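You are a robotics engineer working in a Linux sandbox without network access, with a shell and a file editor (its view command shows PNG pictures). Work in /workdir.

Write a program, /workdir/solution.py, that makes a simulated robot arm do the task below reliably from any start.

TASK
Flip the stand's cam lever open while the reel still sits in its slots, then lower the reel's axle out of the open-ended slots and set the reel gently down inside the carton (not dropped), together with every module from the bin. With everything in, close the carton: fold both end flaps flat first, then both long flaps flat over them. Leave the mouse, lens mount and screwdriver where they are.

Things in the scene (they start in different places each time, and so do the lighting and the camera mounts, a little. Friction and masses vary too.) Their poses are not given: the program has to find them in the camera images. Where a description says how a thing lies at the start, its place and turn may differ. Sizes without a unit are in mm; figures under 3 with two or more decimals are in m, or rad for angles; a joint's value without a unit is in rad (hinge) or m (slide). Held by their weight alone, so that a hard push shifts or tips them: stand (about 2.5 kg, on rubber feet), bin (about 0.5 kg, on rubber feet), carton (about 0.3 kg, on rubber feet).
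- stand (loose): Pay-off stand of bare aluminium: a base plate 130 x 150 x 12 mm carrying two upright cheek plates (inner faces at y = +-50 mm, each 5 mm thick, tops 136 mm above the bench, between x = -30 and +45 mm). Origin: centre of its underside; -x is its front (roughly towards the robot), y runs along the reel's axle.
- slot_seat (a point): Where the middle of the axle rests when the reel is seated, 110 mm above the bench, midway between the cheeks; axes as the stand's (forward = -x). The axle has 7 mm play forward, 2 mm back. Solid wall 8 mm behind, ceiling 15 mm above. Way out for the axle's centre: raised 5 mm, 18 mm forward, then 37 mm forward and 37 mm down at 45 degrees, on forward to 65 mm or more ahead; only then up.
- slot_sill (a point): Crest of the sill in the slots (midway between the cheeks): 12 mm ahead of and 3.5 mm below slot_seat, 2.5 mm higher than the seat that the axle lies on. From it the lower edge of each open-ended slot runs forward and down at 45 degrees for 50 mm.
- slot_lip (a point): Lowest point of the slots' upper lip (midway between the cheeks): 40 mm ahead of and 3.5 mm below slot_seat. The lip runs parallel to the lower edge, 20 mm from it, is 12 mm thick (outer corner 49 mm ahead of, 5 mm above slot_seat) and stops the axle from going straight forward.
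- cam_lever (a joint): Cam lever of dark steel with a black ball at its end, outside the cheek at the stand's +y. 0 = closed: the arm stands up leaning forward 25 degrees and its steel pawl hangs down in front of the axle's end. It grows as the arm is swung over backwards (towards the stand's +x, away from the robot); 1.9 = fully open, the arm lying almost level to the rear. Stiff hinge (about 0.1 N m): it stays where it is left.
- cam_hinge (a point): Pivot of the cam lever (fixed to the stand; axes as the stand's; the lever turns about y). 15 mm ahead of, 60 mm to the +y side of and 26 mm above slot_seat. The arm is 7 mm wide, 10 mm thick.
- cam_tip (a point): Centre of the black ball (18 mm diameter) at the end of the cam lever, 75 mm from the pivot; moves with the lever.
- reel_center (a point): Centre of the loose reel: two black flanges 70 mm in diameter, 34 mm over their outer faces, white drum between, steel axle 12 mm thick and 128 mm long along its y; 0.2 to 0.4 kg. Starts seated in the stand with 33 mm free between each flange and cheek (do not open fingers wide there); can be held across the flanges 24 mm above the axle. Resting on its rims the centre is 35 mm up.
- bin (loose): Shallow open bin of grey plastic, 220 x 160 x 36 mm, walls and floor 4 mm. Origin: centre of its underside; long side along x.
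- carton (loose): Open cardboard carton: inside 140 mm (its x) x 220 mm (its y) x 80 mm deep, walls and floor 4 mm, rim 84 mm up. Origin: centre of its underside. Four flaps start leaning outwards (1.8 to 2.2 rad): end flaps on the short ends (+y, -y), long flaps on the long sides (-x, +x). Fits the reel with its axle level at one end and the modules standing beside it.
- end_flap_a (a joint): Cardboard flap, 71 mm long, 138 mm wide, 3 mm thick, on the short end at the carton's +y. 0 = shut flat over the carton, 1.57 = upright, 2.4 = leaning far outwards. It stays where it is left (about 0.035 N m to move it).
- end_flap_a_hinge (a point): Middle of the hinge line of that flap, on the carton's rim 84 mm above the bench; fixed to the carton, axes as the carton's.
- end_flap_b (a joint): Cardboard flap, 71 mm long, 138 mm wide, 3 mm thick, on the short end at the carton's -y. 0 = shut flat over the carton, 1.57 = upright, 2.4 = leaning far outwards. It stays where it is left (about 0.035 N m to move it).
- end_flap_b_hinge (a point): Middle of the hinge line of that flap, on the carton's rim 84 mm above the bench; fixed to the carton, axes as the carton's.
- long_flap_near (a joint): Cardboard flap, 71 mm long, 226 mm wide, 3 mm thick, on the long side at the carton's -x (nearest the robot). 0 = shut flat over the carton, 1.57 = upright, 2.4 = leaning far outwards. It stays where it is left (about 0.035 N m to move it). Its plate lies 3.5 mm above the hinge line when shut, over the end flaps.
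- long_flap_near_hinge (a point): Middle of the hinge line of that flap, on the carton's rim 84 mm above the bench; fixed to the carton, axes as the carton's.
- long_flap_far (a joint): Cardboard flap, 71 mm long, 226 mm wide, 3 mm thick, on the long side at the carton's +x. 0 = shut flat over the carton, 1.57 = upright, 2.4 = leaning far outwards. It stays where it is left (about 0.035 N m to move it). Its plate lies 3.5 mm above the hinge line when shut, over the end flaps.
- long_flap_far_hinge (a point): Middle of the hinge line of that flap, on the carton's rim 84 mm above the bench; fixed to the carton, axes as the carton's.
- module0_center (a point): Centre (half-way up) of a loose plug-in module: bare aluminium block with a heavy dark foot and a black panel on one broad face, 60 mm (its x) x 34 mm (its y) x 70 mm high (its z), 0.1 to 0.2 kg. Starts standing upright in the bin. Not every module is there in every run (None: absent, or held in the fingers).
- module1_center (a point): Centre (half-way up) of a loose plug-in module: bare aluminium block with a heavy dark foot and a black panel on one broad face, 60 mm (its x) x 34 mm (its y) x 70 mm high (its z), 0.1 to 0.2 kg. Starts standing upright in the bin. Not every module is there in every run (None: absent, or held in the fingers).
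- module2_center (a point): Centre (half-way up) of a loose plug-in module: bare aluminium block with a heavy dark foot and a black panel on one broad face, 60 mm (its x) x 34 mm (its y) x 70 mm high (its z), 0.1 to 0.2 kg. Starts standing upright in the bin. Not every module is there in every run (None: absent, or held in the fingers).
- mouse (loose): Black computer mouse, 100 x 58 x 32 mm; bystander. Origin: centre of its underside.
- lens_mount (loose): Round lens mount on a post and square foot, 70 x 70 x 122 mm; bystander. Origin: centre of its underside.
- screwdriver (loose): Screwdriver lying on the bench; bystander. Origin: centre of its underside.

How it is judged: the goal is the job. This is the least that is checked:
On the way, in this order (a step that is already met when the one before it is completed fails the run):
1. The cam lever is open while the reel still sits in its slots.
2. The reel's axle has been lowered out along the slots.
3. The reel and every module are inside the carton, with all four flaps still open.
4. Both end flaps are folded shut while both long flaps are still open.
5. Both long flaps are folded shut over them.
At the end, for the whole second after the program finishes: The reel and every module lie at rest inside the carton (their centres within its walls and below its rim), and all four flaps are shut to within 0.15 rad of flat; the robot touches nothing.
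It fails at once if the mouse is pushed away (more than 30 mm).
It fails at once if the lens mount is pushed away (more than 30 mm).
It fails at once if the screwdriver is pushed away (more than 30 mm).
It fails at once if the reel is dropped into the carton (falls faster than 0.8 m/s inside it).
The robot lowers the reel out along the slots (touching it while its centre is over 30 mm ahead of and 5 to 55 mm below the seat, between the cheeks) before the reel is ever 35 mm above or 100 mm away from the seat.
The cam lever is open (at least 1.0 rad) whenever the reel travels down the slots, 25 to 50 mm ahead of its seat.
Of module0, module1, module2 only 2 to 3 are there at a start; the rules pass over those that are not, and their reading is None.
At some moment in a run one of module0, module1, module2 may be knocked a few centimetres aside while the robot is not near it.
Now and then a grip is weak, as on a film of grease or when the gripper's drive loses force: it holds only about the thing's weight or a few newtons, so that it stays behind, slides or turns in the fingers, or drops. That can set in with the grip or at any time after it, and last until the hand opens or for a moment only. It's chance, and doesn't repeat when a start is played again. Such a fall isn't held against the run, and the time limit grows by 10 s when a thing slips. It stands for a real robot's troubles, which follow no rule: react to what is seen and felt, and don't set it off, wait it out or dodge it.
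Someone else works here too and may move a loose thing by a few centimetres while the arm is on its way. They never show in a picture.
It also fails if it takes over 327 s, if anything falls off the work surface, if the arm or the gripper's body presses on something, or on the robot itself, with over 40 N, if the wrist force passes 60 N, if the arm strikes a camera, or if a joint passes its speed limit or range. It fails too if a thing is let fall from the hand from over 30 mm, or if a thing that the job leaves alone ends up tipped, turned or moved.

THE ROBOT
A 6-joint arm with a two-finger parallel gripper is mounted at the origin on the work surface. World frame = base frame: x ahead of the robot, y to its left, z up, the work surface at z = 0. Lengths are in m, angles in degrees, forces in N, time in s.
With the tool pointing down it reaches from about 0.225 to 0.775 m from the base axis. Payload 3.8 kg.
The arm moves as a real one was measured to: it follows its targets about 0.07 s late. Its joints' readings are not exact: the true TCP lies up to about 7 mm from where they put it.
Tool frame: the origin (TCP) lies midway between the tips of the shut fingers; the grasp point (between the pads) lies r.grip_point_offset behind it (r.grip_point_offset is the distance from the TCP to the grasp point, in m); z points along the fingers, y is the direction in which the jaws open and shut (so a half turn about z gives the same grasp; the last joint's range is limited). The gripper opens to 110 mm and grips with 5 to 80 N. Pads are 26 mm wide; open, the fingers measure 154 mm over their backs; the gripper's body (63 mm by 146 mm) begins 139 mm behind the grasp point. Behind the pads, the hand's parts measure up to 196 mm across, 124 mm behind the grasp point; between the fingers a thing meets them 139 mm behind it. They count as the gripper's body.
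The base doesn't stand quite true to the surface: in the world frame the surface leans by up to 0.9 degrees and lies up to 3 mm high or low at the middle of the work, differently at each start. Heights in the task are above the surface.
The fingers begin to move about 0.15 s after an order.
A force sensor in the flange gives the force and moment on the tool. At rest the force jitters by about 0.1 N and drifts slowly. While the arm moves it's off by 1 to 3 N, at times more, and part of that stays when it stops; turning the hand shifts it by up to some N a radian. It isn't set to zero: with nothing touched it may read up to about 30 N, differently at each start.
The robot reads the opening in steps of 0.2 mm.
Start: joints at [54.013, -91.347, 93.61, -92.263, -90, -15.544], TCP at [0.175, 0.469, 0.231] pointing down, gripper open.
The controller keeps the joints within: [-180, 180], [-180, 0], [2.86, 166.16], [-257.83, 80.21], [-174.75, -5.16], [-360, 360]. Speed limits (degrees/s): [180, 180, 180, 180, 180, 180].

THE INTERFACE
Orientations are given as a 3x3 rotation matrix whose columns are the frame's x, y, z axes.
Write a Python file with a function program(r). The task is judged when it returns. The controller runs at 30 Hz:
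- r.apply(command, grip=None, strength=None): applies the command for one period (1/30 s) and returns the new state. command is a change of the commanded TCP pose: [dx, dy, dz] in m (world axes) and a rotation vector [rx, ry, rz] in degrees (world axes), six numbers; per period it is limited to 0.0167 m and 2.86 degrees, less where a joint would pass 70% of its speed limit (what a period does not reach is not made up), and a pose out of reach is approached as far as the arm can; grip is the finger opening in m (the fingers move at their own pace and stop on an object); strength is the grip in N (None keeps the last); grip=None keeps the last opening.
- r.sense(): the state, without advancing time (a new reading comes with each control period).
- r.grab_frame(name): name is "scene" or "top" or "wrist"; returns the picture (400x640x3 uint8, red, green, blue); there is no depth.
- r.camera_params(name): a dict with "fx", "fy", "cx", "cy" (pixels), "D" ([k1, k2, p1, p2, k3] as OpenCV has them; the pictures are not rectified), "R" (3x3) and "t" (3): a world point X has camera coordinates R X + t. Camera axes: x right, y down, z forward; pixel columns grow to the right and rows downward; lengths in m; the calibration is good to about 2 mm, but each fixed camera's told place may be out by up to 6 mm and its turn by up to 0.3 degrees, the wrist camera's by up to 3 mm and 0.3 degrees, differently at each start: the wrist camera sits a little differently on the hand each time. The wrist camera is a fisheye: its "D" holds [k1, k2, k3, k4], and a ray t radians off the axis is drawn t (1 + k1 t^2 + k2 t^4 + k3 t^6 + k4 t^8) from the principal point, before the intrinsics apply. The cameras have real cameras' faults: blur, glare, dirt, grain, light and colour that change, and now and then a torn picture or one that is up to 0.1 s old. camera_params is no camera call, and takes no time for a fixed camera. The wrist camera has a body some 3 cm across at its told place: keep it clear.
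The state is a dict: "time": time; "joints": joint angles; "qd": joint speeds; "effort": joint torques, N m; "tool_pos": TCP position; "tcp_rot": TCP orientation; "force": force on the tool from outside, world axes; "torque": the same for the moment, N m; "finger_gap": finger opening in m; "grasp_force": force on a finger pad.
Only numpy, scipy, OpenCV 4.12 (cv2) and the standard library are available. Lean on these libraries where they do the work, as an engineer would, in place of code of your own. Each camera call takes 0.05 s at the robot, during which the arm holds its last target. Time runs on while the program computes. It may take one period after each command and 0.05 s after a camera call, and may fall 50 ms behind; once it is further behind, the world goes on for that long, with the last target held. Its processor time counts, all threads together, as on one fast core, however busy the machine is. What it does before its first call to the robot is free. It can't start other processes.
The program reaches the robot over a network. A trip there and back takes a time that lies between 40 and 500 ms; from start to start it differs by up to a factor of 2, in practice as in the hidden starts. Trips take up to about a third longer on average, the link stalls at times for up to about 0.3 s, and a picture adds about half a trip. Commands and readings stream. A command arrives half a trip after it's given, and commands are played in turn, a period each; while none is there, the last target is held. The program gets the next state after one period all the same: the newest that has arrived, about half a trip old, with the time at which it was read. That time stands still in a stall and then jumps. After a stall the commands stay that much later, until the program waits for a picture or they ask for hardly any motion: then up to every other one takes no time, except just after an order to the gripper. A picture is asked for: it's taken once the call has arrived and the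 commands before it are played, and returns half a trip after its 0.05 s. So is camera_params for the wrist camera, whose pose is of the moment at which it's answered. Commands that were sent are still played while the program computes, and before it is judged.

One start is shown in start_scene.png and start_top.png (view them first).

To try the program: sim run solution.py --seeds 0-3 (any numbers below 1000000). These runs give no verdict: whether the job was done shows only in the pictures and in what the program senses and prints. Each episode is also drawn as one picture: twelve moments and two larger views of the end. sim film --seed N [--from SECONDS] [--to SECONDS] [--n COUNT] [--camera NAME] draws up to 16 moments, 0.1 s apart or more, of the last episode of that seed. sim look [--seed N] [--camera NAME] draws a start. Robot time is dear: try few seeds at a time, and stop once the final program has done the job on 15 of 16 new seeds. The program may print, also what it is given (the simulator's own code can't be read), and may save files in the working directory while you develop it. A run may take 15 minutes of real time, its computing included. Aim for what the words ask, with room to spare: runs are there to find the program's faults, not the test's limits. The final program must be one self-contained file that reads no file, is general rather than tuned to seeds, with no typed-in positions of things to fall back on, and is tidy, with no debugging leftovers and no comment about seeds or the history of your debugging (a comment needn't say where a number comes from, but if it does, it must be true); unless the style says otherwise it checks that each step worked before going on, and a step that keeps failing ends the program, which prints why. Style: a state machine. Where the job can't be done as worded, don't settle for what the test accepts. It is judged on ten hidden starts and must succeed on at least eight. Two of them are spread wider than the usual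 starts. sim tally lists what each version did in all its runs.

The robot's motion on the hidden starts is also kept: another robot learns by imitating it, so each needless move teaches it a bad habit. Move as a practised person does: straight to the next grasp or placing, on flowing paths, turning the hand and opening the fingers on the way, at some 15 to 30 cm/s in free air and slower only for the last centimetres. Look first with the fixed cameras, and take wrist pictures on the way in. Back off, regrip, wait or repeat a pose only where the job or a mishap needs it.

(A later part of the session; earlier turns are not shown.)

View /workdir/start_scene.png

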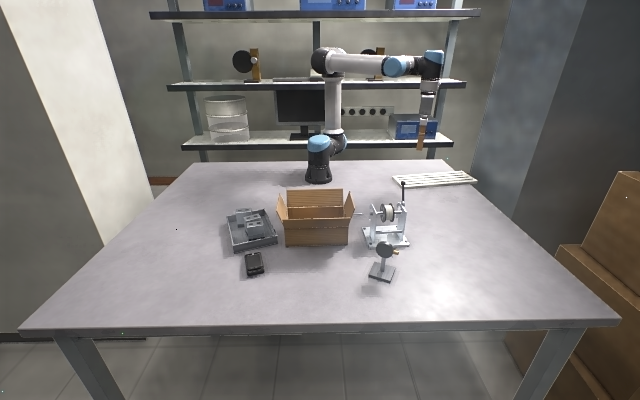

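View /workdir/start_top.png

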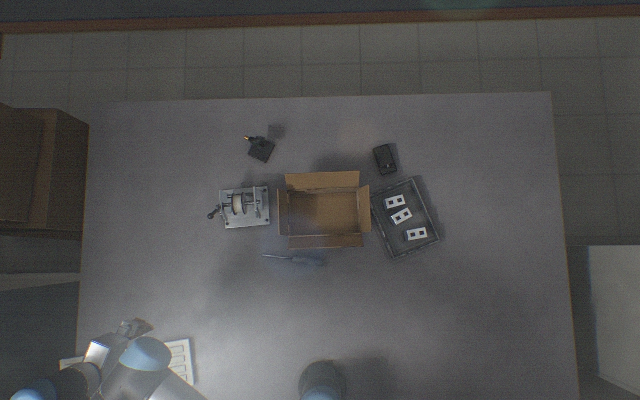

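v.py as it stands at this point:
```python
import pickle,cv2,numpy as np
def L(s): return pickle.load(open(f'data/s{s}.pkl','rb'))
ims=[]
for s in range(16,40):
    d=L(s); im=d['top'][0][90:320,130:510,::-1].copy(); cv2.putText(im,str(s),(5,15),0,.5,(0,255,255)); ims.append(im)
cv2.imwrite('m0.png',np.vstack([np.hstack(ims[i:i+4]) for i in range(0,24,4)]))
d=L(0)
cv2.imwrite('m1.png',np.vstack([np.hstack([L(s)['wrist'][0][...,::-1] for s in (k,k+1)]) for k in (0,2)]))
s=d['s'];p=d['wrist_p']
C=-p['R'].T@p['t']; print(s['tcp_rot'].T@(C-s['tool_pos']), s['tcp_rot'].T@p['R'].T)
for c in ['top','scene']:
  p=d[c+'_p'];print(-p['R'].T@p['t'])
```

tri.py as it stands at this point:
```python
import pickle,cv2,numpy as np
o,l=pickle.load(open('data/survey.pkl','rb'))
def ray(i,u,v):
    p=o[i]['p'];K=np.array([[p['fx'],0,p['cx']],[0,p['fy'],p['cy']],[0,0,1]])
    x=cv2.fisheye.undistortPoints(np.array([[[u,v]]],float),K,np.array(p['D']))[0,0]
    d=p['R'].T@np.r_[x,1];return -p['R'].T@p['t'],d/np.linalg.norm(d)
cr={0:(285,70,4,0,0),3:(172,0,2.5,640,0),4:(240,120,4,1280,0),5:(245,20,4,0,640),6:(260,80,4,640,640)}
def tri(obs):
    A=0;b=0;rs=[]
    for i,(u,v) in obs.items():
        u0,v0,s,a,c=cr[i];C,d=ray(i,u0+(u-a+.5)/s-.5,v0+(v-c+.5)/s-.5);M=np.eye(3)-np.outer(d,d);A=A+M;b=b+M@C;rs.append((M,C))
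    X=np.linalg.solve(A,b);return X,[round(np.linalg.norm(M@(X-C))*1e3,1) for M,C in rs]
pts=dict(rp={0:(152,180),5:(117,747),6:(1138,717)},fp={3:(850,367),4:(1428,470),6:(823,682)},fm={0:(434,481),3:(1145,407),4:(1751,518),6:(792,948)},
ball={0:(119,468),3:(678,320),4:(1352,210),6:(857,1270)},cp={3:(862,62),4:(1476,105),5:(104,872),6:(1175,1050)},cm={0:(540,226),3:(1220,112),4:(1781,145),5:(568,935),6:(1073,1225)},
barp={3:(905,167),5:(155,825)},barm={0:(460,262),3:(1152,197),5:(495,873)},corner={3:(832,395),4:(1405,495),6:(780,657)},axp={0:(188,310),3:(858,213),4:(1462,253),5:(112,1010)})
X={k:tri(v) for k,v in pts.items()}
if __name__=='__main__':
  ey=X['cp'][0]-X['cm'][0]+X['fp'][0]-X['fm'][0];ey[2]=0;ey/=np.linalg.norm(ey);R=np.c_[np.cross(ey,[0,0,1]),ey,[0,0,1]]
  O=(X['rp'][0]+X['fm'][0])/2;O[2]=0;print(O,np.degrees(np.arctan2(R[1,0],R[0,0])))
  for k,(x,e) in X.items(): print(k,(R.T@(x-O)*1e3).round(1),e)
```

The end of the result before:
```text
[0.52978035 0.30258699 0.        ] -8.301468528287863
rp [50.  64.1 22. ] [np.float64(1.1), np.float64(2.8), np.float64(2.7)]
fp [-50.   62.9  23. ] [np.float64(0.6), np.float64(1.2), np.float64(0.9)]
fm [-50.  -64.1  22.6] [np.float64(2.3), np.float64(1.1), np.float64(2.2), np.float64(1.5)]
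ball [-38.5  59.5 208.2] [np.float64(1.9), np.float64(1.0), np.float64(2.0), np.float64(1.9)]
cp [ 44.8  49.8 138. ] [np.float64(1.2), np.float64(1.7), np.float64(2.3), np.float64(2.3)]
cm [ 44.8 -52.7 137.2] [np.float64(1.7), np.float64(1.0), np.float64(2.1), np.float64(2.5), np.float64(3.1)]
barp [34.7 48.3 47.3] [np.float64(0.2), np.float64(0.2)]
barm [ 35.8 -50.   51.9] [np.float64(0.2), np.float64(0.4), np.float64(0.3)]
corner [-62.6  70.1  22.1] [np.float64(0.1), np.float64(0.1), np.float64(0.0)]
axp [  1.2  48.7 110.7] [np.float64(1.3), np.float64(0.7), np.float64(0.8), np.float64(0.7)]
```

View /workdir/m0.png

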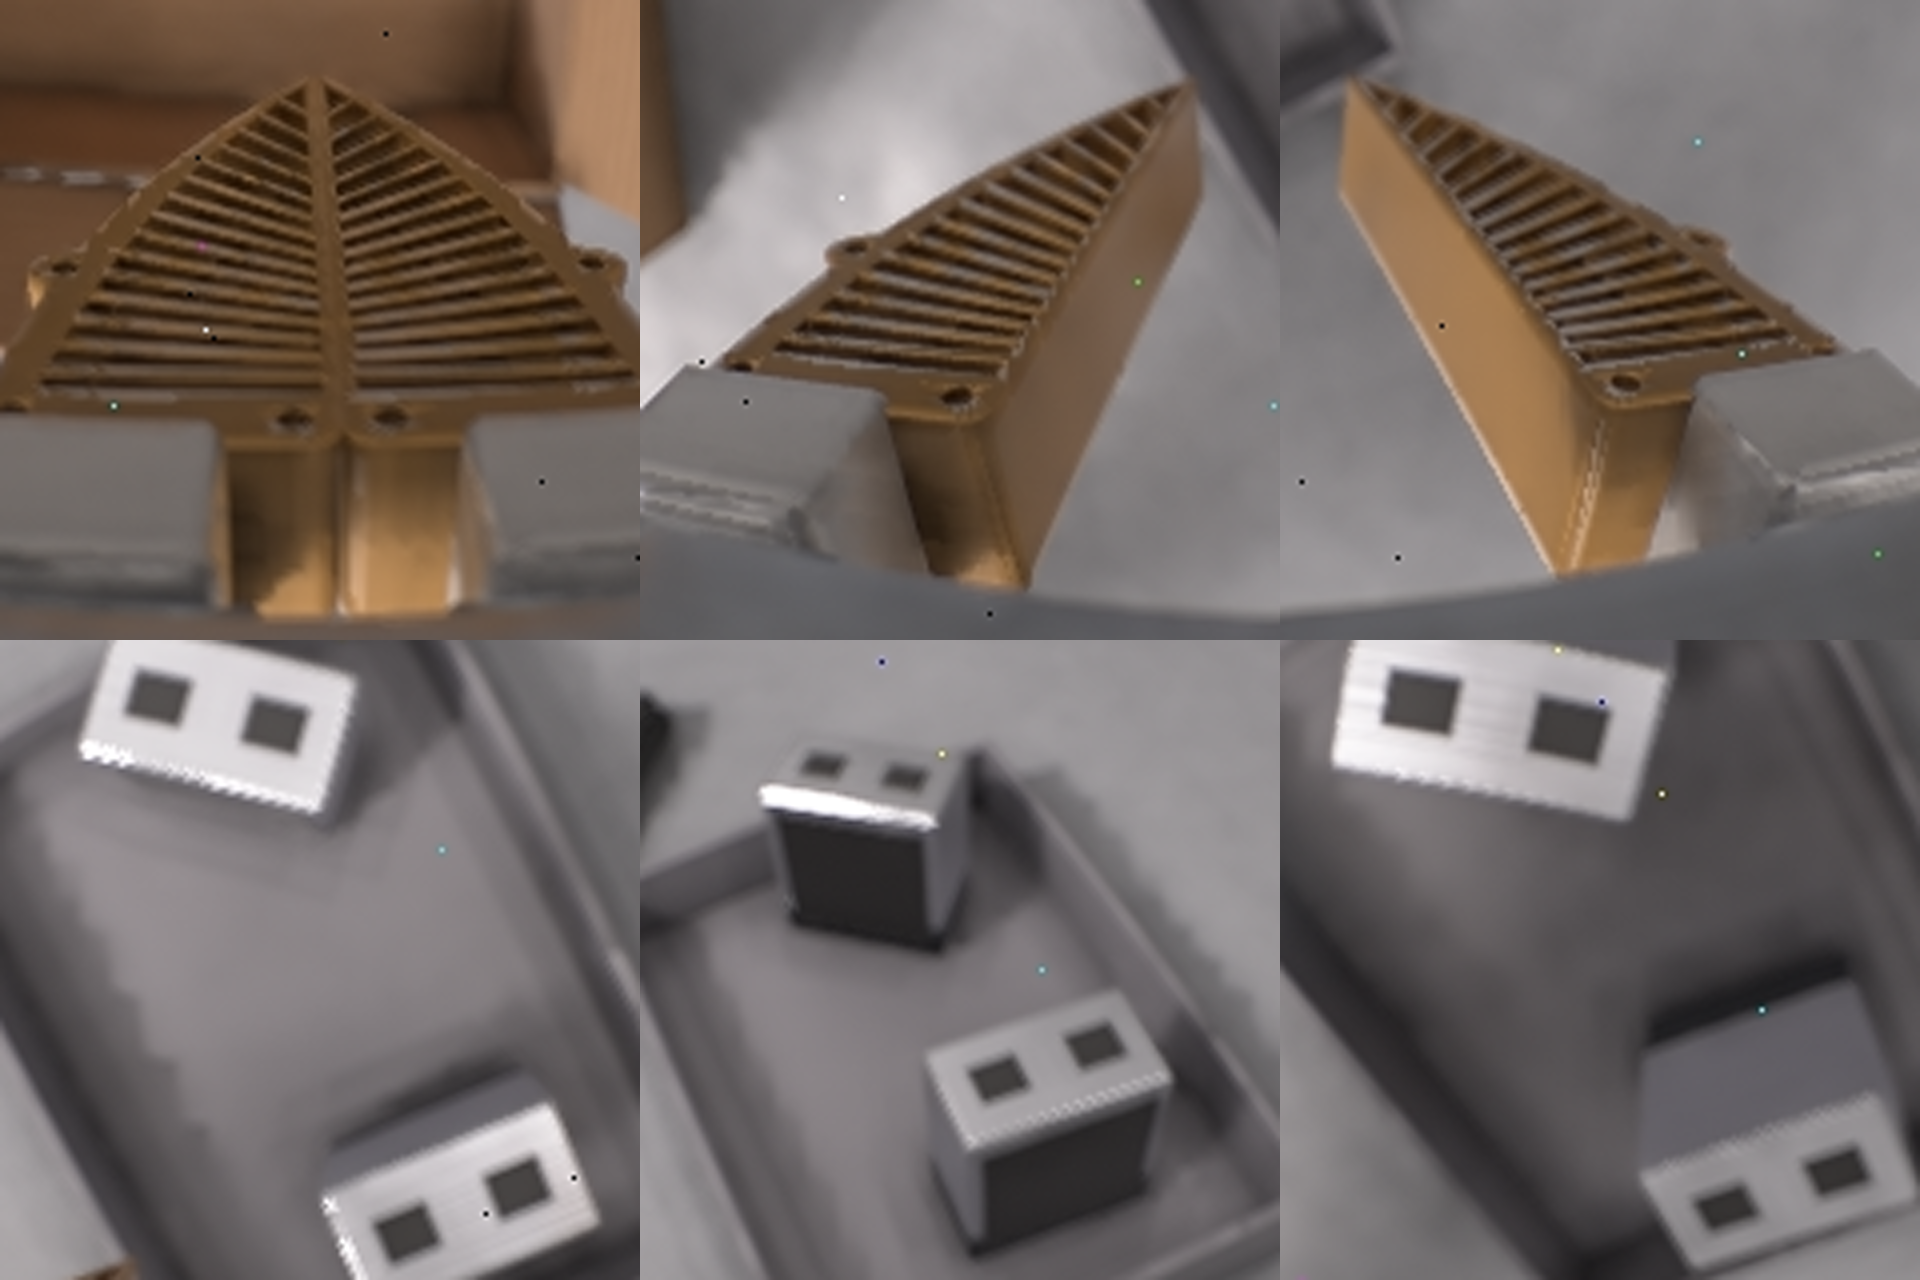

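```bash
cd /workdir; cat > tri2.py <<'E'
from tri import *
def tr(i,u,v,u0,v0,a,c=0):
    C,d=ray(i,u0+(u-a+.5)/4-.5,v0+(v-c+.5)/4-.5);s=o[i]['s'];return s['tcp_rot'].T@(C-s['tool_pos']),s['tcp_rot'].T@d
def t3(rs):
    A=0;b=0
    for (C,d),sh in rs:
        M=np.eye(3)-np.outer(d,d);A=A+M;b=b+M@(C-[0,sh,0])
    return (np.linalg.solve(A,b)*1e3).round(1)
for n,a,b,sg in [('tip',(1190,80),(314,78),1),('nub',(853,247),(62,268),1),('hole',(957,397),(293,418),1),('outerhole',(740,367),(14,405),1),('blk',(885,398),(218,422),1)]:
    print(n,t3([(tr(17,*a,120,220,640),.055),(tr(13,*b,250,220,0),0.00027)]))
for n,a,b in [('tip',(1350,78),(320,78)),('nub',(1697,238),(592,260)),('hole',(1626,383),(391,415))]:
    print(n,t3([(tr(17,*a,380,220,1280),-.055),(tr(13,*b,250,220,0),-0.00027)]))
for u,v,u0,a,y in [(1190,80,120,640,.055),(1203,200,120,640,.055),(1350,78,380,1280,-.055),(1338,195,380,1280,-.055),(1560,575,380,1280,-.055)]:
    C,d=tr(17,u,v,u0,220,a);print((C+d*(y-C[1])/d[1])*1e3)
for u,v in [(250,118),(200,155),(150,190),(100,235),(50,305),(0,365)]:
    C,d=tr(13,u,v,250,220,0);print((C+d*(-.012-C[0])/d[0])*1e3)
# tracking lag
T=np.array([s['time'] for p,s in l]);print(np.diff(T)[:80].round(3))
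F=np.array([s['force'] for p,s in l]);print((F-F[0])[:130:3].round(1).T)
print([round(s['finger_gap']*1e3) for p,s in l if .001<s['finger_gap']<.109][:200])
E
python3 tri2.py
```

```text
tip [-10.7   3.8  -4.9]
nub [ -9.7  38.5 -82.6]
hole [  -9.2    8.5 -116.5]
outerhole [ -10.1   37.9 -116.9]
blk [ -10.4   16.1 -119.5]
tip [-8.1  3.   3.7]
nub [ -9.  -31.4 -80. ]
hole [  -9.7   -1.1 -116.6]
[-15.88172138  55.         -21.74598442]
[  9.01148372  55.         -18.01179442]
[ -4.51073446 -55.          14.41508267]
[ 23.19581131 -55.          16.20941696]
[  20.37151227  -55.         -115.47899707]
[-12.          15.53791089 -30.0944996 ]
[-12.          22.87071671 -47.37553174]
[-12.          29.22749817 -61.51004923]
[-12.          34.33451513 -77.16428129]
[-12.          37.54502022 -97.15403841]
[ -12.           40.61547699 -111.37860334]
[0.017 0.033 0.033 0.033 0.033 0.033 0.033 0.033 0.033 0.033 0.033 0.033
 0.033 0.033 0.033 0.033 0.033 0.033 0.033 0.033 0.033 0.033 0.033 0.033
 0.033 0.033 0.033 0.033 0.033 0.033 0.033 0.033 0.033 0.033 0.033 0.033
 0.033 0.033 0.033 0.033 0.033 0.033 0.033 0.033 0.033 0.033 0.033 0.033
 0.033 0.033 0.033 0.033 0.033 0.033 0.033 0.033 0.033 0.033 0.033 0.033
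 0.942 0.033 0.033 0.033 0.033 0.033 0.033 0.033 0.033 0.033 0.033 0.033
 0.033 0.033 0.033 0.033 0.033 0.033 0.033 0.033]
[[ 0.  -0.3 -1.  -0.3 -1.2 -0.1 -1.3  0.1 -0.1  0.2  0.8  0.   1.2  2.1
   1.   1.9  2.8  2.4  2.7  2.   1.8  2.   0.3  0.2  0.5  2.1  2.9  3.7
   2.8  2.2  2.1  3.5  3.8  4.4  2.2  2.3  2.1  0.8  0.9  2.   2.1  2.3
   1.9  2.3]
 [ 0.   0.2  0.8  0.2  0.1  0.4  0.7  0.5  1.2  1.4  1.6  1.2  1.7  2.
   1.6  1.6  1.8  2.   2.   2.5  2.6  2.5  3.3  3.5  3.1  2.3  1.6  1.4
   2.1  2.3  2.3  2.4  2.2  2.   2.7  1.6  2.3  2.6  2.5  2.4  2.3  2.1
   2.2  2.7]
 [ 0.   0.  -0.5  0.1  0.3  0.9  0.2 -0.6 -1.   0.  -0.2 -0.3  0.2  0.
   0.6 -0.2 -0.2  0.5  0.5  0.1  0.4  0.3  0.3 -0.1 -0.5 -0.3 -0.5 -0.4
   0.3  0.4  0.4  0.3 -0.3 -0.5 -1.1 -0.2 -0.7 -0.5  0.5  0.2  0.3  0.5
   2.7  1.6]]
[109, 101, 91, 78, 69, 64, 62, 61, 60, 60, 60, 60, 60, 60, 60, 60, 60, 60, 60, 60, 60, 60, 60, 60, 60, 60, 60, 60, 60, 60, 60, 60, 60, 60, 60, 60, 60, 60, 60, 60, 60, 60, 60, 60, 60, 60, 60, 60, 60, 60, 60, 60, 60, 60, 60, 60, 60, 60, 58, 51, 40, 28, 15, 7, 4, 2, 2, 10, 19, 25, 27, 29, 29, 30, 30, 30, 30, 30, 30, 30, 30, 30, 30, 30, 30, 30, 30, 30, 30, 30, 30, 30, 30, 30, 30, 30, 30, 30, 30, 30, 30, 30, 30, 30, 30, 30, 30, 30, 30, 30, 30, 30, 30, 30, 30, 30, 30, 30, 30, 30, 30, 30, 30, 30, 32, 39, 50, 62, 76, 89, 100, 105, 107, 109]
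```

```bash
cd /workdir; cat > p1_vision.py <<'E'
"""Unload the reel from its stand, pack it with the modules in the carton and close the carton.

Things are found by fitting solid models to the edges in the pictures: first in the fixed
cameras, then in a wrist picture on the way in. The job itself is the state machine in Job.
Lengths are in m and angles in rad, except that model geometry is written in mm.
"""
import itertools

import cv2
import numpy as np
from scipy.interpolate import interp1d
from scipy.linalg import block_diag
from scipy.ndimage import gaussian_filter1d
from scipy.spatial import ConvexHull
from scipy.spatial.transform import Rotation

cv2.setNumThreads(1)

MM = 1e-3
DEG = np.pi / 180
UP = np.array([0.0, 0.0, 1.0])


# ---------------------------------------------------------------- geometry

def frame(position=(0, 0, 0), rotation=np.eye(3)):
    result = np.eye(4)
    result[:3, :3], result[:3, 3] = rotation, position
    return result


def turn(vector):
    return cv2.Rodrigues(np.asarray(vector, float))[0]


def pose_frame(q):
    """Frame of a pose [x, y, z, yaw, pitch, roll, joint angles...]."""
    return frame(q[:3], turn([0, 0, q[3]]) @ turn([0, q[4], 0]) @ turn([q[5], 0, 0]))


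def moved(transform, points):
    return np.asarray(points) @ transform[:3, :3].T + transform[:3, 3]


def unit(vectors):
    return vectors / (np.linalg.norm(vectors, axis=-1, keepdims=True) + 1e-12)


def wrap(angle, period=2 * np.pi):
    return (angle + period / 2) % period - period / 2


# ---------------------------------------------------------------- solid models

PLAIN, DARK, BROWN = range(3)


class Solid:
    """A convex part with a tone, on link 0 (the body) or on the link of a joint."""

    def __init__(self, vertices, tone=PLAIN, link=0):
        self.vertices, self.tone, self.link = np.asarray(vertices, float) * MM, tone, link
        hull = ConvexHull(self.vertices)
        normals = hull.equations[:, :3]
        self.planes = np.unique(hull.equations.round(7), axis=0)
        self.edges = np.array([[*self.vertices[np.delete(hull.simplices[i], k)], normals[i], normals[j]]
                               for i, row in enumerate(hull.neighbors) for k, j in enumerate(row)
                               if i < j and normals[i] @ normals[j] < 0.9999])


def box(xs, ys, zs, tone=PLAIN, link=0):
    return Solid(list(itertools.product(xs, ys, zs)), tone, link)


def slab(outline, ys, tone=PLAIN, link=0):
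    """A prism along y with the given (x, z) outline."""
    return Solid([(x, y, z) for x, z in outline for y in ys], tone, link)


def circle(radius, centre=(0, 0), sides=20):
    angles = (np.arange(sides) + 0.5) * 2 * np.pi / sides
    return np.c_[np.cos(angles), np.sin(angles)] * radius + centre


def ball(radius, centre, tone, link):
    k = np.arange(60) + 0.5
    polar, around = np.arccos(1 - k / 30), k * np.pi * (3 - np.sqrt(5))
    points = np.c_[np.sin(polar) * np.cos(around), np.sin(polar) * np.sin(around), np.cos(polar)]
    return Solid(points * radius * 1.03 + centre, tone, link)


class Model:
    """Solids, and hinges given as (frame at zero angle, axis). `spread` is a pose's usual play."""

    def __init__(self, solids, spread, hinges=()):
        self.solids, self.hinges, self.spread = solids, hinges, np.array(spread)
        counts = [len(s.edges) for s in solids]
        self.edges = np.concatenate([s.edges for s in solids])
        self.edge_link = np.repeat([s.link for s in solids], counts)
        self.edge_tone = np.repeat([s.tone for s in solids], counts)

    def links(self, q):
        body = pose_frame(q)
        return np.array([body] + [body @ rest @ frame(rotation=turn(np.multiply(axis, angle)))
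                                  for (rest, axis), angle in zip(self.hinges, q[6:])])

    def planes(self, q):
        """World planes of each solid, with its tone."""
        inverse = np.linalg.inv(self.links(q))
        return [(s.planes @ inverse[s.link], s.tone) for s in self.solids]


def reel_solids(height):
    centre = (0, height)
    return [slab(circle(35, centre), (14, 17), DARK), slab(circle(35, centre), (-17, -14), DARK),
            slab(circle(27, centre), (-14, 14)), slab(circle(6, centre, 10), (-64, 64))]


def stand_solids():
    solids = [box((-65, 65), (-75, 75), (0, 12)), slab(circle(5, (35, 40), 8), (-50, 50)),
              slab(circle(11, sides=12), (-4, 4), PLAIN, 1), box((-3.5, 3.5), (-5, 5), (10, 68), DARK, 1),
              ball(9, (0, 0, 75), DARK, 1)]
    for side in (-1, 1):
        ys = (50 * side, 55 * side)
        solids += [box((-12, 45), ys, (12, 104)), box((8, 45), ys, (104, 125)), box((-30, 45), ys, (125, 136)),
                   slab([(-12, 106.5), (-47, 71), (-39, 62.5), (-3.5, 98)], ys),
                   slab([(-40, 106.5), (-49, 115), (-29, 135), (-21, 125)], ys)]
        solids += [Solid([(x, y, z) for x, y in circle(4.5, (front, 62 * side), 10) for z in (12, 14)], DARK)
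                   for front in (-52, 52)]
    return solids


def module_solids():
    return [box((-30, 30), (-17, 17), (-27, 35)), box((-30, 30), (-17, 17), (-35, -27), DARK),
            box((-21, -7), (-6, 6), (35, 35.5), DARK), box((7, 21), (-6, 6), (35, 35.5), DARK)]


def tray_solids(half_x, half_y, height, tone):
    solids = [box((-half_x, half_x), (-half_y, half_y), (0, 4), tone)]
    for s in (-1, 1):
        solids += [box((s * (half_x - 4), s * half_x), (-half_y, half_y), (0, height), tone),
                   box((-half_x, half_x), (s * (half_y - 4), s * half_y), (0, height), tone)]
    return solids


def finger_solids(gap):
    """The two wedge fingers in the tool frame."""
    profile = [(0, 0), (1.5, 0), (12, 30), (25.5, 62), (31, 80), (37, 115), (0, 120)]
    return [Solid([(x, side * (gap / MM / 2 + y), -back) for y, back in profile for x in (-13, 13)], BROWN)
            for side in (-1, 1)]


LEVEL = [0.5 * DEG] * 2
SEAT = np.array([0, 0, 110]) * MM
LEVER_PIVOT = np.array([-15, 60, 136]) * MM
LEVER_LENGTH, LEVER_LEAN = 75 * MM, 25 * DEG
LEVER_HINGE = [(frame(LEVER_PIVOT, turn([0, -LEVER_LEAN, 0])), (0, 1, 0))]
STAND_SPREAD = [0.02, 0.02, 0.005, 0.2, *LEVEL, 0.2]
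STAND = Model(stand_solids(), STAND_SPREAD, LEVER_HINGE)
LOADED_STAND = Model(stand_solids() + reel_solids(110), STAND_SPREAD, LEVER_HINGE)
REEL = Model(reel_solids(0), [0.02, 0.02, 0.004, 0.2, 1e-4, 2 * DEG])
MODULE = Model(module_solids(), [0.02, 0.02, 0.002, 0.2, *LEVEL])
BIN = Model(tray_solids(110, 80, 36, PLAIN), [0.02, 0.02, 0.004, 0.2, *LEVEL])

# A flap's frame has x along its hinge and y towards its tip; the end flaps come first.
RIM, FLOOR, FLAP_LENGTH = 84 * MM, 4 * MM, 71 * MM
FLAP_FRAMES = [frame((x * MM, y * MM, RIM), turn([0, 0, yaw * DEG]))
               for x, y, yaw in [(0, 112, 180), (0, -112, 0), (-72, 0, -90), (72, 0, 90)]]
FLAP_HALF_WIDTH = [69, 69, 113, 113]
FLAP_PLANE = [0, 0, 3.5, 3.5]
CARTON = Model(tray_solids(74, 114, 84, BROWN)
               + [box((-w, w), (0, 71), (z - 1.5, z + 1.5), BROWN, k + 1)
                  for k, (w, z) in enumerate(zip(FLAP_HALF_WIDTH, FLAP_PLANE))],
               [0.02, 0.02, 0.005, 0.2, *LEVEL] + [0.2] * 4, [(f, (1, 0, 0)) for f in FLAP_FRAMES])


# ---------------------------------------------------------------- vision

class View:
    """A calibrated picture, reduced to its brightness and brownness gradients."""

    def __init__(self, picture, params, pose=None, cover=(), blind_below=np.inf):
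        self.K = np.array([[params["fx"], 0, params["cx"]], [0, params["fy"], params["cy"]], [0, 0, 1]])
        self.D = np.asarray(params["D"], float)
        self.from_world = frame(params["t"], params["R"]) if pose is None else np.linalg.inv(pose)
        self.eye = np.linalg.inv(self.from_world)[:3, 3]
        self.cover = list(cover)
        self.limits = np.array([picture.shape[1], min(picture.shape[0], blind_below)]) - 4
        rgb = picture.astype(np.float32)
        grey = cv2.cvtColor(rgb, cv2.COLOR_RGB2GRAY)
        soft = cv2.GaussianBlur(rgb, (0, 0), 1.0)
        self.brownness = (soft[..., 0] - soft[..., 2]) / (soft[..., 0] + soft[..., 2] + 20)
        gradients = []
        for channel, least in ((cv2.GaussianBlur(grey, (0, 0), 0.7), 0.02 * grey.mean()), (self.brownness, 0.015)):
            gx, gy = cv2.Sobel(channel, -1, 1, 0, scale=1 / 8), cv2.Sobel(channel, -1, 0, 1, scale=1 / 8)
            noise = max(2.5 * np.median(np.hypot(gx[::4, ::4], gy[::4, ::4])), least)
            gradients += [gx / np.float32(noise), gy / np.float32(noise)]
        self.gradients = cv2.merge(gradients)
        self.blurred = {}

    def project(self, points):
        local = moved(self.from_world, points)
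        if len(self.D) == 4:
            rays = local[:, None, :2] / np.maximum(local[:, None, 2:], 1e-3)
            return cv2.fisheye.distortPoints(rays, self.K, self.D)[:, 0]
        return cv2.projectPoints(local, np.zeros(3), np.zeros(3), self.K, self.D)[0][:, 0]

    def pixel_size(self, point):
        return np.linalg.norm(point - self.eye) / self.K[0, 0]

    def directions(self, blur):
        """Contrast-free edge directions: signed in brightness, signed in brownness, and unsigned."""
        if blur not in self.blurred:
            gx, gy, bx, by = cv2.split(self.gradients)
            g, b = np.sqrt(gx * gx + gy * gy + 2), np.sqrt(bx * bx + by * by + 2)
            gx, gy = gx / g, gy / g
            fields = [(gx * gx - gy * gy, 2 * gx * gy), (gx, gy), (bx / b, by / b)]
            self.blurred[blur] = [cv2.GaussianBlur(cv2.merge(f), (0, 0), blur) for f in fields]
        return self.blurred[blur]


def sample(image, pixels):
    return cv2.remap(image, pixels.astype(np.float32), None, cv2.INTER_LINEAR)


def first_hits(eye, targets, solids):
    """For the rays from the eye through the targets: how far the first solid is, and its tone."""
    planes = np.concatenate([p for p, _ in solids])
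    starts = np.cumsum([0] + [len(p) for p, _ in solids[:-1]])
    slope = (planes[:, :3] @ unit(targets - eye).T).astype(np.float32) + np.float32(1e-12)
    reach = -(planes @ np.r_[eye, 1]).astype(np.float32)[:, None] / slope
    enter = np.maximum.reduceat(np.where(slope < 0, reach, np.float32(0)), starts)
    leave = np.minimum.reduceat(np.where(slope > 0, reach, np.float32(9)), starts)
    enter[enter >= leave] = np.inf
    distance = enter.min(0)
    tones = np.array([tone for _, tone in solids])[enter.argmin(0)]
    return distance, np.where(np.isfinite(distance), tones, PLAIN)


class Outline:
    """Points on the edges of a model that a view can see, with the contrast to expect at each."""

    def __init__(self, view, model, q, others=(), spacing=3.0, behind=PLAIN):
        self.view, self.model = view, model
        links = model.links(q)
        eye = moved_each(np.linalg.inv(links)[model.edge_link], view.eye)
        a, b, n1, n2 = model.edges.transpose(1, 0, 2)
        front1, front2 = ((eye - a) * n1).sum(1) > 0, ((eye - a) * n2).sum(1) > 0
        drawn = (front1 != front2) | (front1 & front2 & ((n1 * n2).sum(1) < 0.5))
        sight = unit(a - eye)
        across = np.cross(b - a, sight)
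        length = np.linalg.norm(across, axis=1) * drawn
        ends = np.cumsum(length)
        steps = np.arange(0.5 * MM, ends[-1], spacing * view.pixel_size(q[:3]))
        edge = np.searchsorted(ends, steps)
        local = b[edge] + (a - b)[edge] * ((ends[edge] - steps) / length[edge])[:, None]
        outward = unit(across * np.sign((across * (n1 + n2)).sum(1))[:, None])[edge]
        link, tone = model.edge_link[edge], model.edge_tone[edge]

        points = moved_each(links[link], local)
        beside = moved_each(links[link], local + 0.3 * MM * outward)
        distance, background = first_hits(view.eye, beside, model.planes(q) + list(others) + view.cover)
        background[np.isinf(distance)] = behind
        depth = np.linalg.norm(points - view.eye, axis=1)
        pixels = view.project(points)
        seen = (distance > depth - 1.5 * MM) & (pixels > 3).all(1) & (pixels < view.limits).all(1)
        tangent = unit(view.project(moved_each(links[link], local + MM * unit(b - a)[edge])) - pixels)
        normals = tangent[:, ::-1] * (1, -1)
        normals *= np.sign(((view.project(beside) - pixels) * normals).sum(1))[:, None]

        # The normal is made to point the way brightness (kind DARK) or brownness (kind BROWN) rises.
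        kind = np.select([tone == background, (tone == DARK) | (background == DARK)], [PLAIN, DARK], BROWN)
        normals[((kind == DARK) & (background == DARK)) | ((kind == BROWN) & (tone == BROWN))] *= -1
        self.local, self.link, self.kind, self.normals = local[seen], link[seen], kind[seen], normals[seen]
        self.pixels, self.points = pixels[seen], points[seen]

    def __len__(self):
        return len(self.local)

    def project(self, links):
        return self.view.project(moved_each(links[self.link], self.local))

    def agreement(self, pixels, blur):
        """Per point and per trial (pixels is points x trials x 2): is the expected edge there? -1 to 1."""
        result = np.zeros(pixels.shape[:2], np.float32)
        nx, ny = self.normals.T
        for kind, field in enumerate(self.view.directions(blur)):
            mine = self.kind == kind
            if mine.any():
                wanted = np.c_[nx * nx - ny * ny, 2 * nx * ny] if kind == PLAIN else self.normals
                found = sample(field, pixels[mine])
                result[mine] = (found @ wanted[mine, :, None].astype(np.float32))[..., 0]
        return result

    def score(self):
        return float(self.agreement(self.pixels[:, None], 0.5).mean()) if len(self) > 8 else 0.0

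    def offsets(self, reach):
        """Distance in pixels along each normal to the likeliest edge, and the trust to put in it."""
        steps = np.arange(-2 * reach - 1, 2 * reach + 1.1, 0.5)
        found = sample(self.view.gradients, self.pixels[:, None] + self.normals[:, None] * steps[:, None])
        found = np.where((self.kind == BROWN)[:, None, None], found[..., 2:], found[..., :2])
        rise = (found @ self.normals[:, :, None])[..., 0]
        rise = np.where((self.kind == PLAIN)[:, None], np.abs(rise), np.maximum(rise, 0))
        before, here, after = rise[:, :-2], rise[:, 1:-1], rise[:, 2:]
        trust = here ** 2 / ((found[:, 1:-1] ** 2).sum(2) + 2) * ((here > before) & (here >= after))
        best = np.arange(len(self)), (trust * np.sqrt(here) * np.exp(-0.5 * (steps[1:-1] / reach) ** 2)).argmax(1)
        fraction = 0.25 * (before - after)[best] / np.minimum((before - 2 * here + after)[best], -1e-6)
        return steps[1:-1][best[1]] + fraction.clip(-0.25, 0.25), trust[best]


def moved_each(transforms, points):
    return (transforms[:, :3, :3] @ np.asarray(points)[..., None])[..., 0] + transforms[:, :3, 3]


def refine(views, model, start, others=(), reaches=(2.5, 1.5, 1.0), spread=None, prior=None, behind=PLAIN):
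    """Pull a nearly right pose onto the edges by robust least squares. Returns the pose and its score."""
    q = np.array(start, float)
    prior = np.array(start if prior is None else prior, float)
    spread = model.spread if spread is None else np.asarray(spread)
    for reach in reaches:
        nudged = [model.links(q + 1e-5 * step) for step in np.eye(len(q))]
        rows = []
        for view in views:
            outline = Outline(view, model, q, others, behind=behind)
            if len(outline) > 8:
                slopes = [((outline.project(links) - outline.pixels) * outline.normals).sum(1) / 1e-5
                          for links in nudged]
                rows.append(np.column_stack([*slopes, *outline.offsets(reach)]))
        if not rows:
            return q, 0.0
        rows = np.concatenate(rows)
        slopes, offsets, trust = rows[:, :-2], rows[:, -2], rows[:, -1]
        step = np.zeros(len(q))
        for scale in reach * np.array([1.5, 1, 0.7, 0.5, 0.5]):
            weighted = slopes.T * (0.5 * trust / (1 + ((offsets - slopes @ step) / scale) ** 2))
            step = np.linalg.solve(weighted @ slopes + np.diag(spread ** -2.0),
                                   weighted @ offsets + (prior - q) / spread ** 2)
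        q += step
    return q, float(np.mean([Outline(view, model, q, others, behind=behind).score() for view in views]))


def search(view, model, centre, half, turns, others=(), count=1, behind=PLAIN):
    """The best few poses within `half` of the centre on the bench, at the given turns from it."""
    centre = np.array(centre, float)
    stride = 1.5 * view.pixel_size(centre[:3]) * (2 if len(view.D) == 4 else 1)
    line = np.arange(-np.ceil(half / stride), np.ceil(half / stride) + 1) * stride
    shifts = np.stack(np.meshgrid(line, line), -1).reshape(-1, 2)
    blur = 1.6 if len(view.D) == 4 else 0.7
    poses, scores = [], []
    for angle in turns:
        q = centre.copy()
        q[3] += angle
        outline = Outline(view, model, q, others, 4.0 if len(view.D) == 4 else 2.5, behind)
        if len(outline) > 15:
            slopes = np.stack([view.project(outline.points + MM * axis) - outline.pixels
                               for axis in np.eye(3)[:2]], 1) / MM
            pixels = outline.pixels[:, None].astype(np.float32) + shifts.astype(np.float32) @ slopes.astype(np.float32)
            poses.append(q)
            scores.append(outline.agreement(pixels, blur).sum(0) / (len(outline) + 10))
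    found = []
    if poses:
        best, which = np.max(scores, 0), np.argmax(scores, 0)
        for _ in range(count):
            k = best.argmax()
            q = poses[which[k]].copy()
            q[:2] += shifts[k]
            found.append((q, float(best[k])))
            best[np.linalg.norm(shifts - shifts[k], axis=1) < 25 * MM] = -1
    return found
E
cat > dv.py <<'E'
import pickle,cv2,numpy as np,time
from p1_vision import *
def L(s): return pickle.load(open(f'data/s{s}.pkl','rb'))
def draw(im,view,items,centre=None,h=80,size=640,others=()):
    c=view.project(np.array([items[0][1][:3] if centre is None else centre]))[0]; s=size/(2*h)
    M=np.array([[s,0,size/2-s*c[0]],[0,s,size/2-s*c[1]]]);o=cv2.warpAffine(np.uint8(im)[...,::-1].copy(),M,(size,size),flags=cv2.INTER_CUBIC)
    o=cv2.convertScaleAbs(o,alpha=min(2.5,125/im.mean()))
    for m,q in items:
        ol=Outline(view,m,q,others,spacing=max(1.5,5/s))
        for p,k in zip(ol.pixels,ol.kind):
            cv2.circle(o,tuple(np.int32((M@np.r_[p,1])*16)),16,[(0,255,0),(0,0,255),(255,128,0)][k],-1,cv2.LINE_AA,4)
    return o
def sheet(ims,n,f='m0.png'):
    ims=list(ims)+[ims[0]*0]*(-len(ims)%n);cv2.imwrite(f,np.vstack([np.hstack(ims[i:i+n]) for i in range(0,len(ims),n)]))
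E
cat > t1.py <<'E'
from dv import *
o,l=pickle.load(open('data/survey.pkl','rb'))
ims=[]
for i in [0,1,3,5,6,9]:
    im=np.mean(o[i]['im'],0);v=View(im,o[i]['p']);t=time.process_time()
    q,s=search(v,LOADED_STAND,[.53,.302,0.003,-.145,0,0,0],.04,[-.1,0,.1])[0];t1=time.process_time()
    q,s2=refine([v],LOADED_STAND,q,reaches=(3,2.5,1.5,1));print(i,(q[:3]*1e3).round(1),(q[3:]/DEG).round(1),s,s2,t1-t,time.process_time()-t1)
    ims.append(draw(im,v,[(LOADED_STAND,q)],q[:3]+[0,0.01,.1],h=130 if i==3 else 85))
sheet(ims,3)
E
OMP_NUM_THREADS=1 python3 t1.py
```

View /workdir/m0.png

```text
0 [529.7 301.3  -4.5] [-8.3  0.6 -0.2 -3.9] 0.4067749083042145 0.5273041129112244 0.059854441999999786 0.06683206199999958
1 [529.5 302.3  -1.8] [-8.5  0.9 -0.1  5.8] 0.4120408892631531 0.5634282827377319 0.061130795000000404 0.08353840300000037
3 [528.9 302.   -3.1] [-8.5  1.   0.2  0.2] 0.31750553846359253 0.4579537510871887 0.08807191499999956 0.09283929800000035
5 [528.1 302.9  -1. ] [-8.5  0.9  0.2  4.9] 0.4469810724258423 0.5695403218269348 0.08953488700000012 0.111392983
6 [5.300e+02 2.926e+02 1.000e-01] [-8.   0.5  0.2 -2.6] 0.32087162137031555 0.4435412883758545 0.058262570000000125 0.08963356400000055
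9 [529.9 303.2  -2. ] [-8.7  0.7  0.4  5.2] 0.4022621512413025 0.5887606739997864 0.05004825700000026 0.08178679099999986
```

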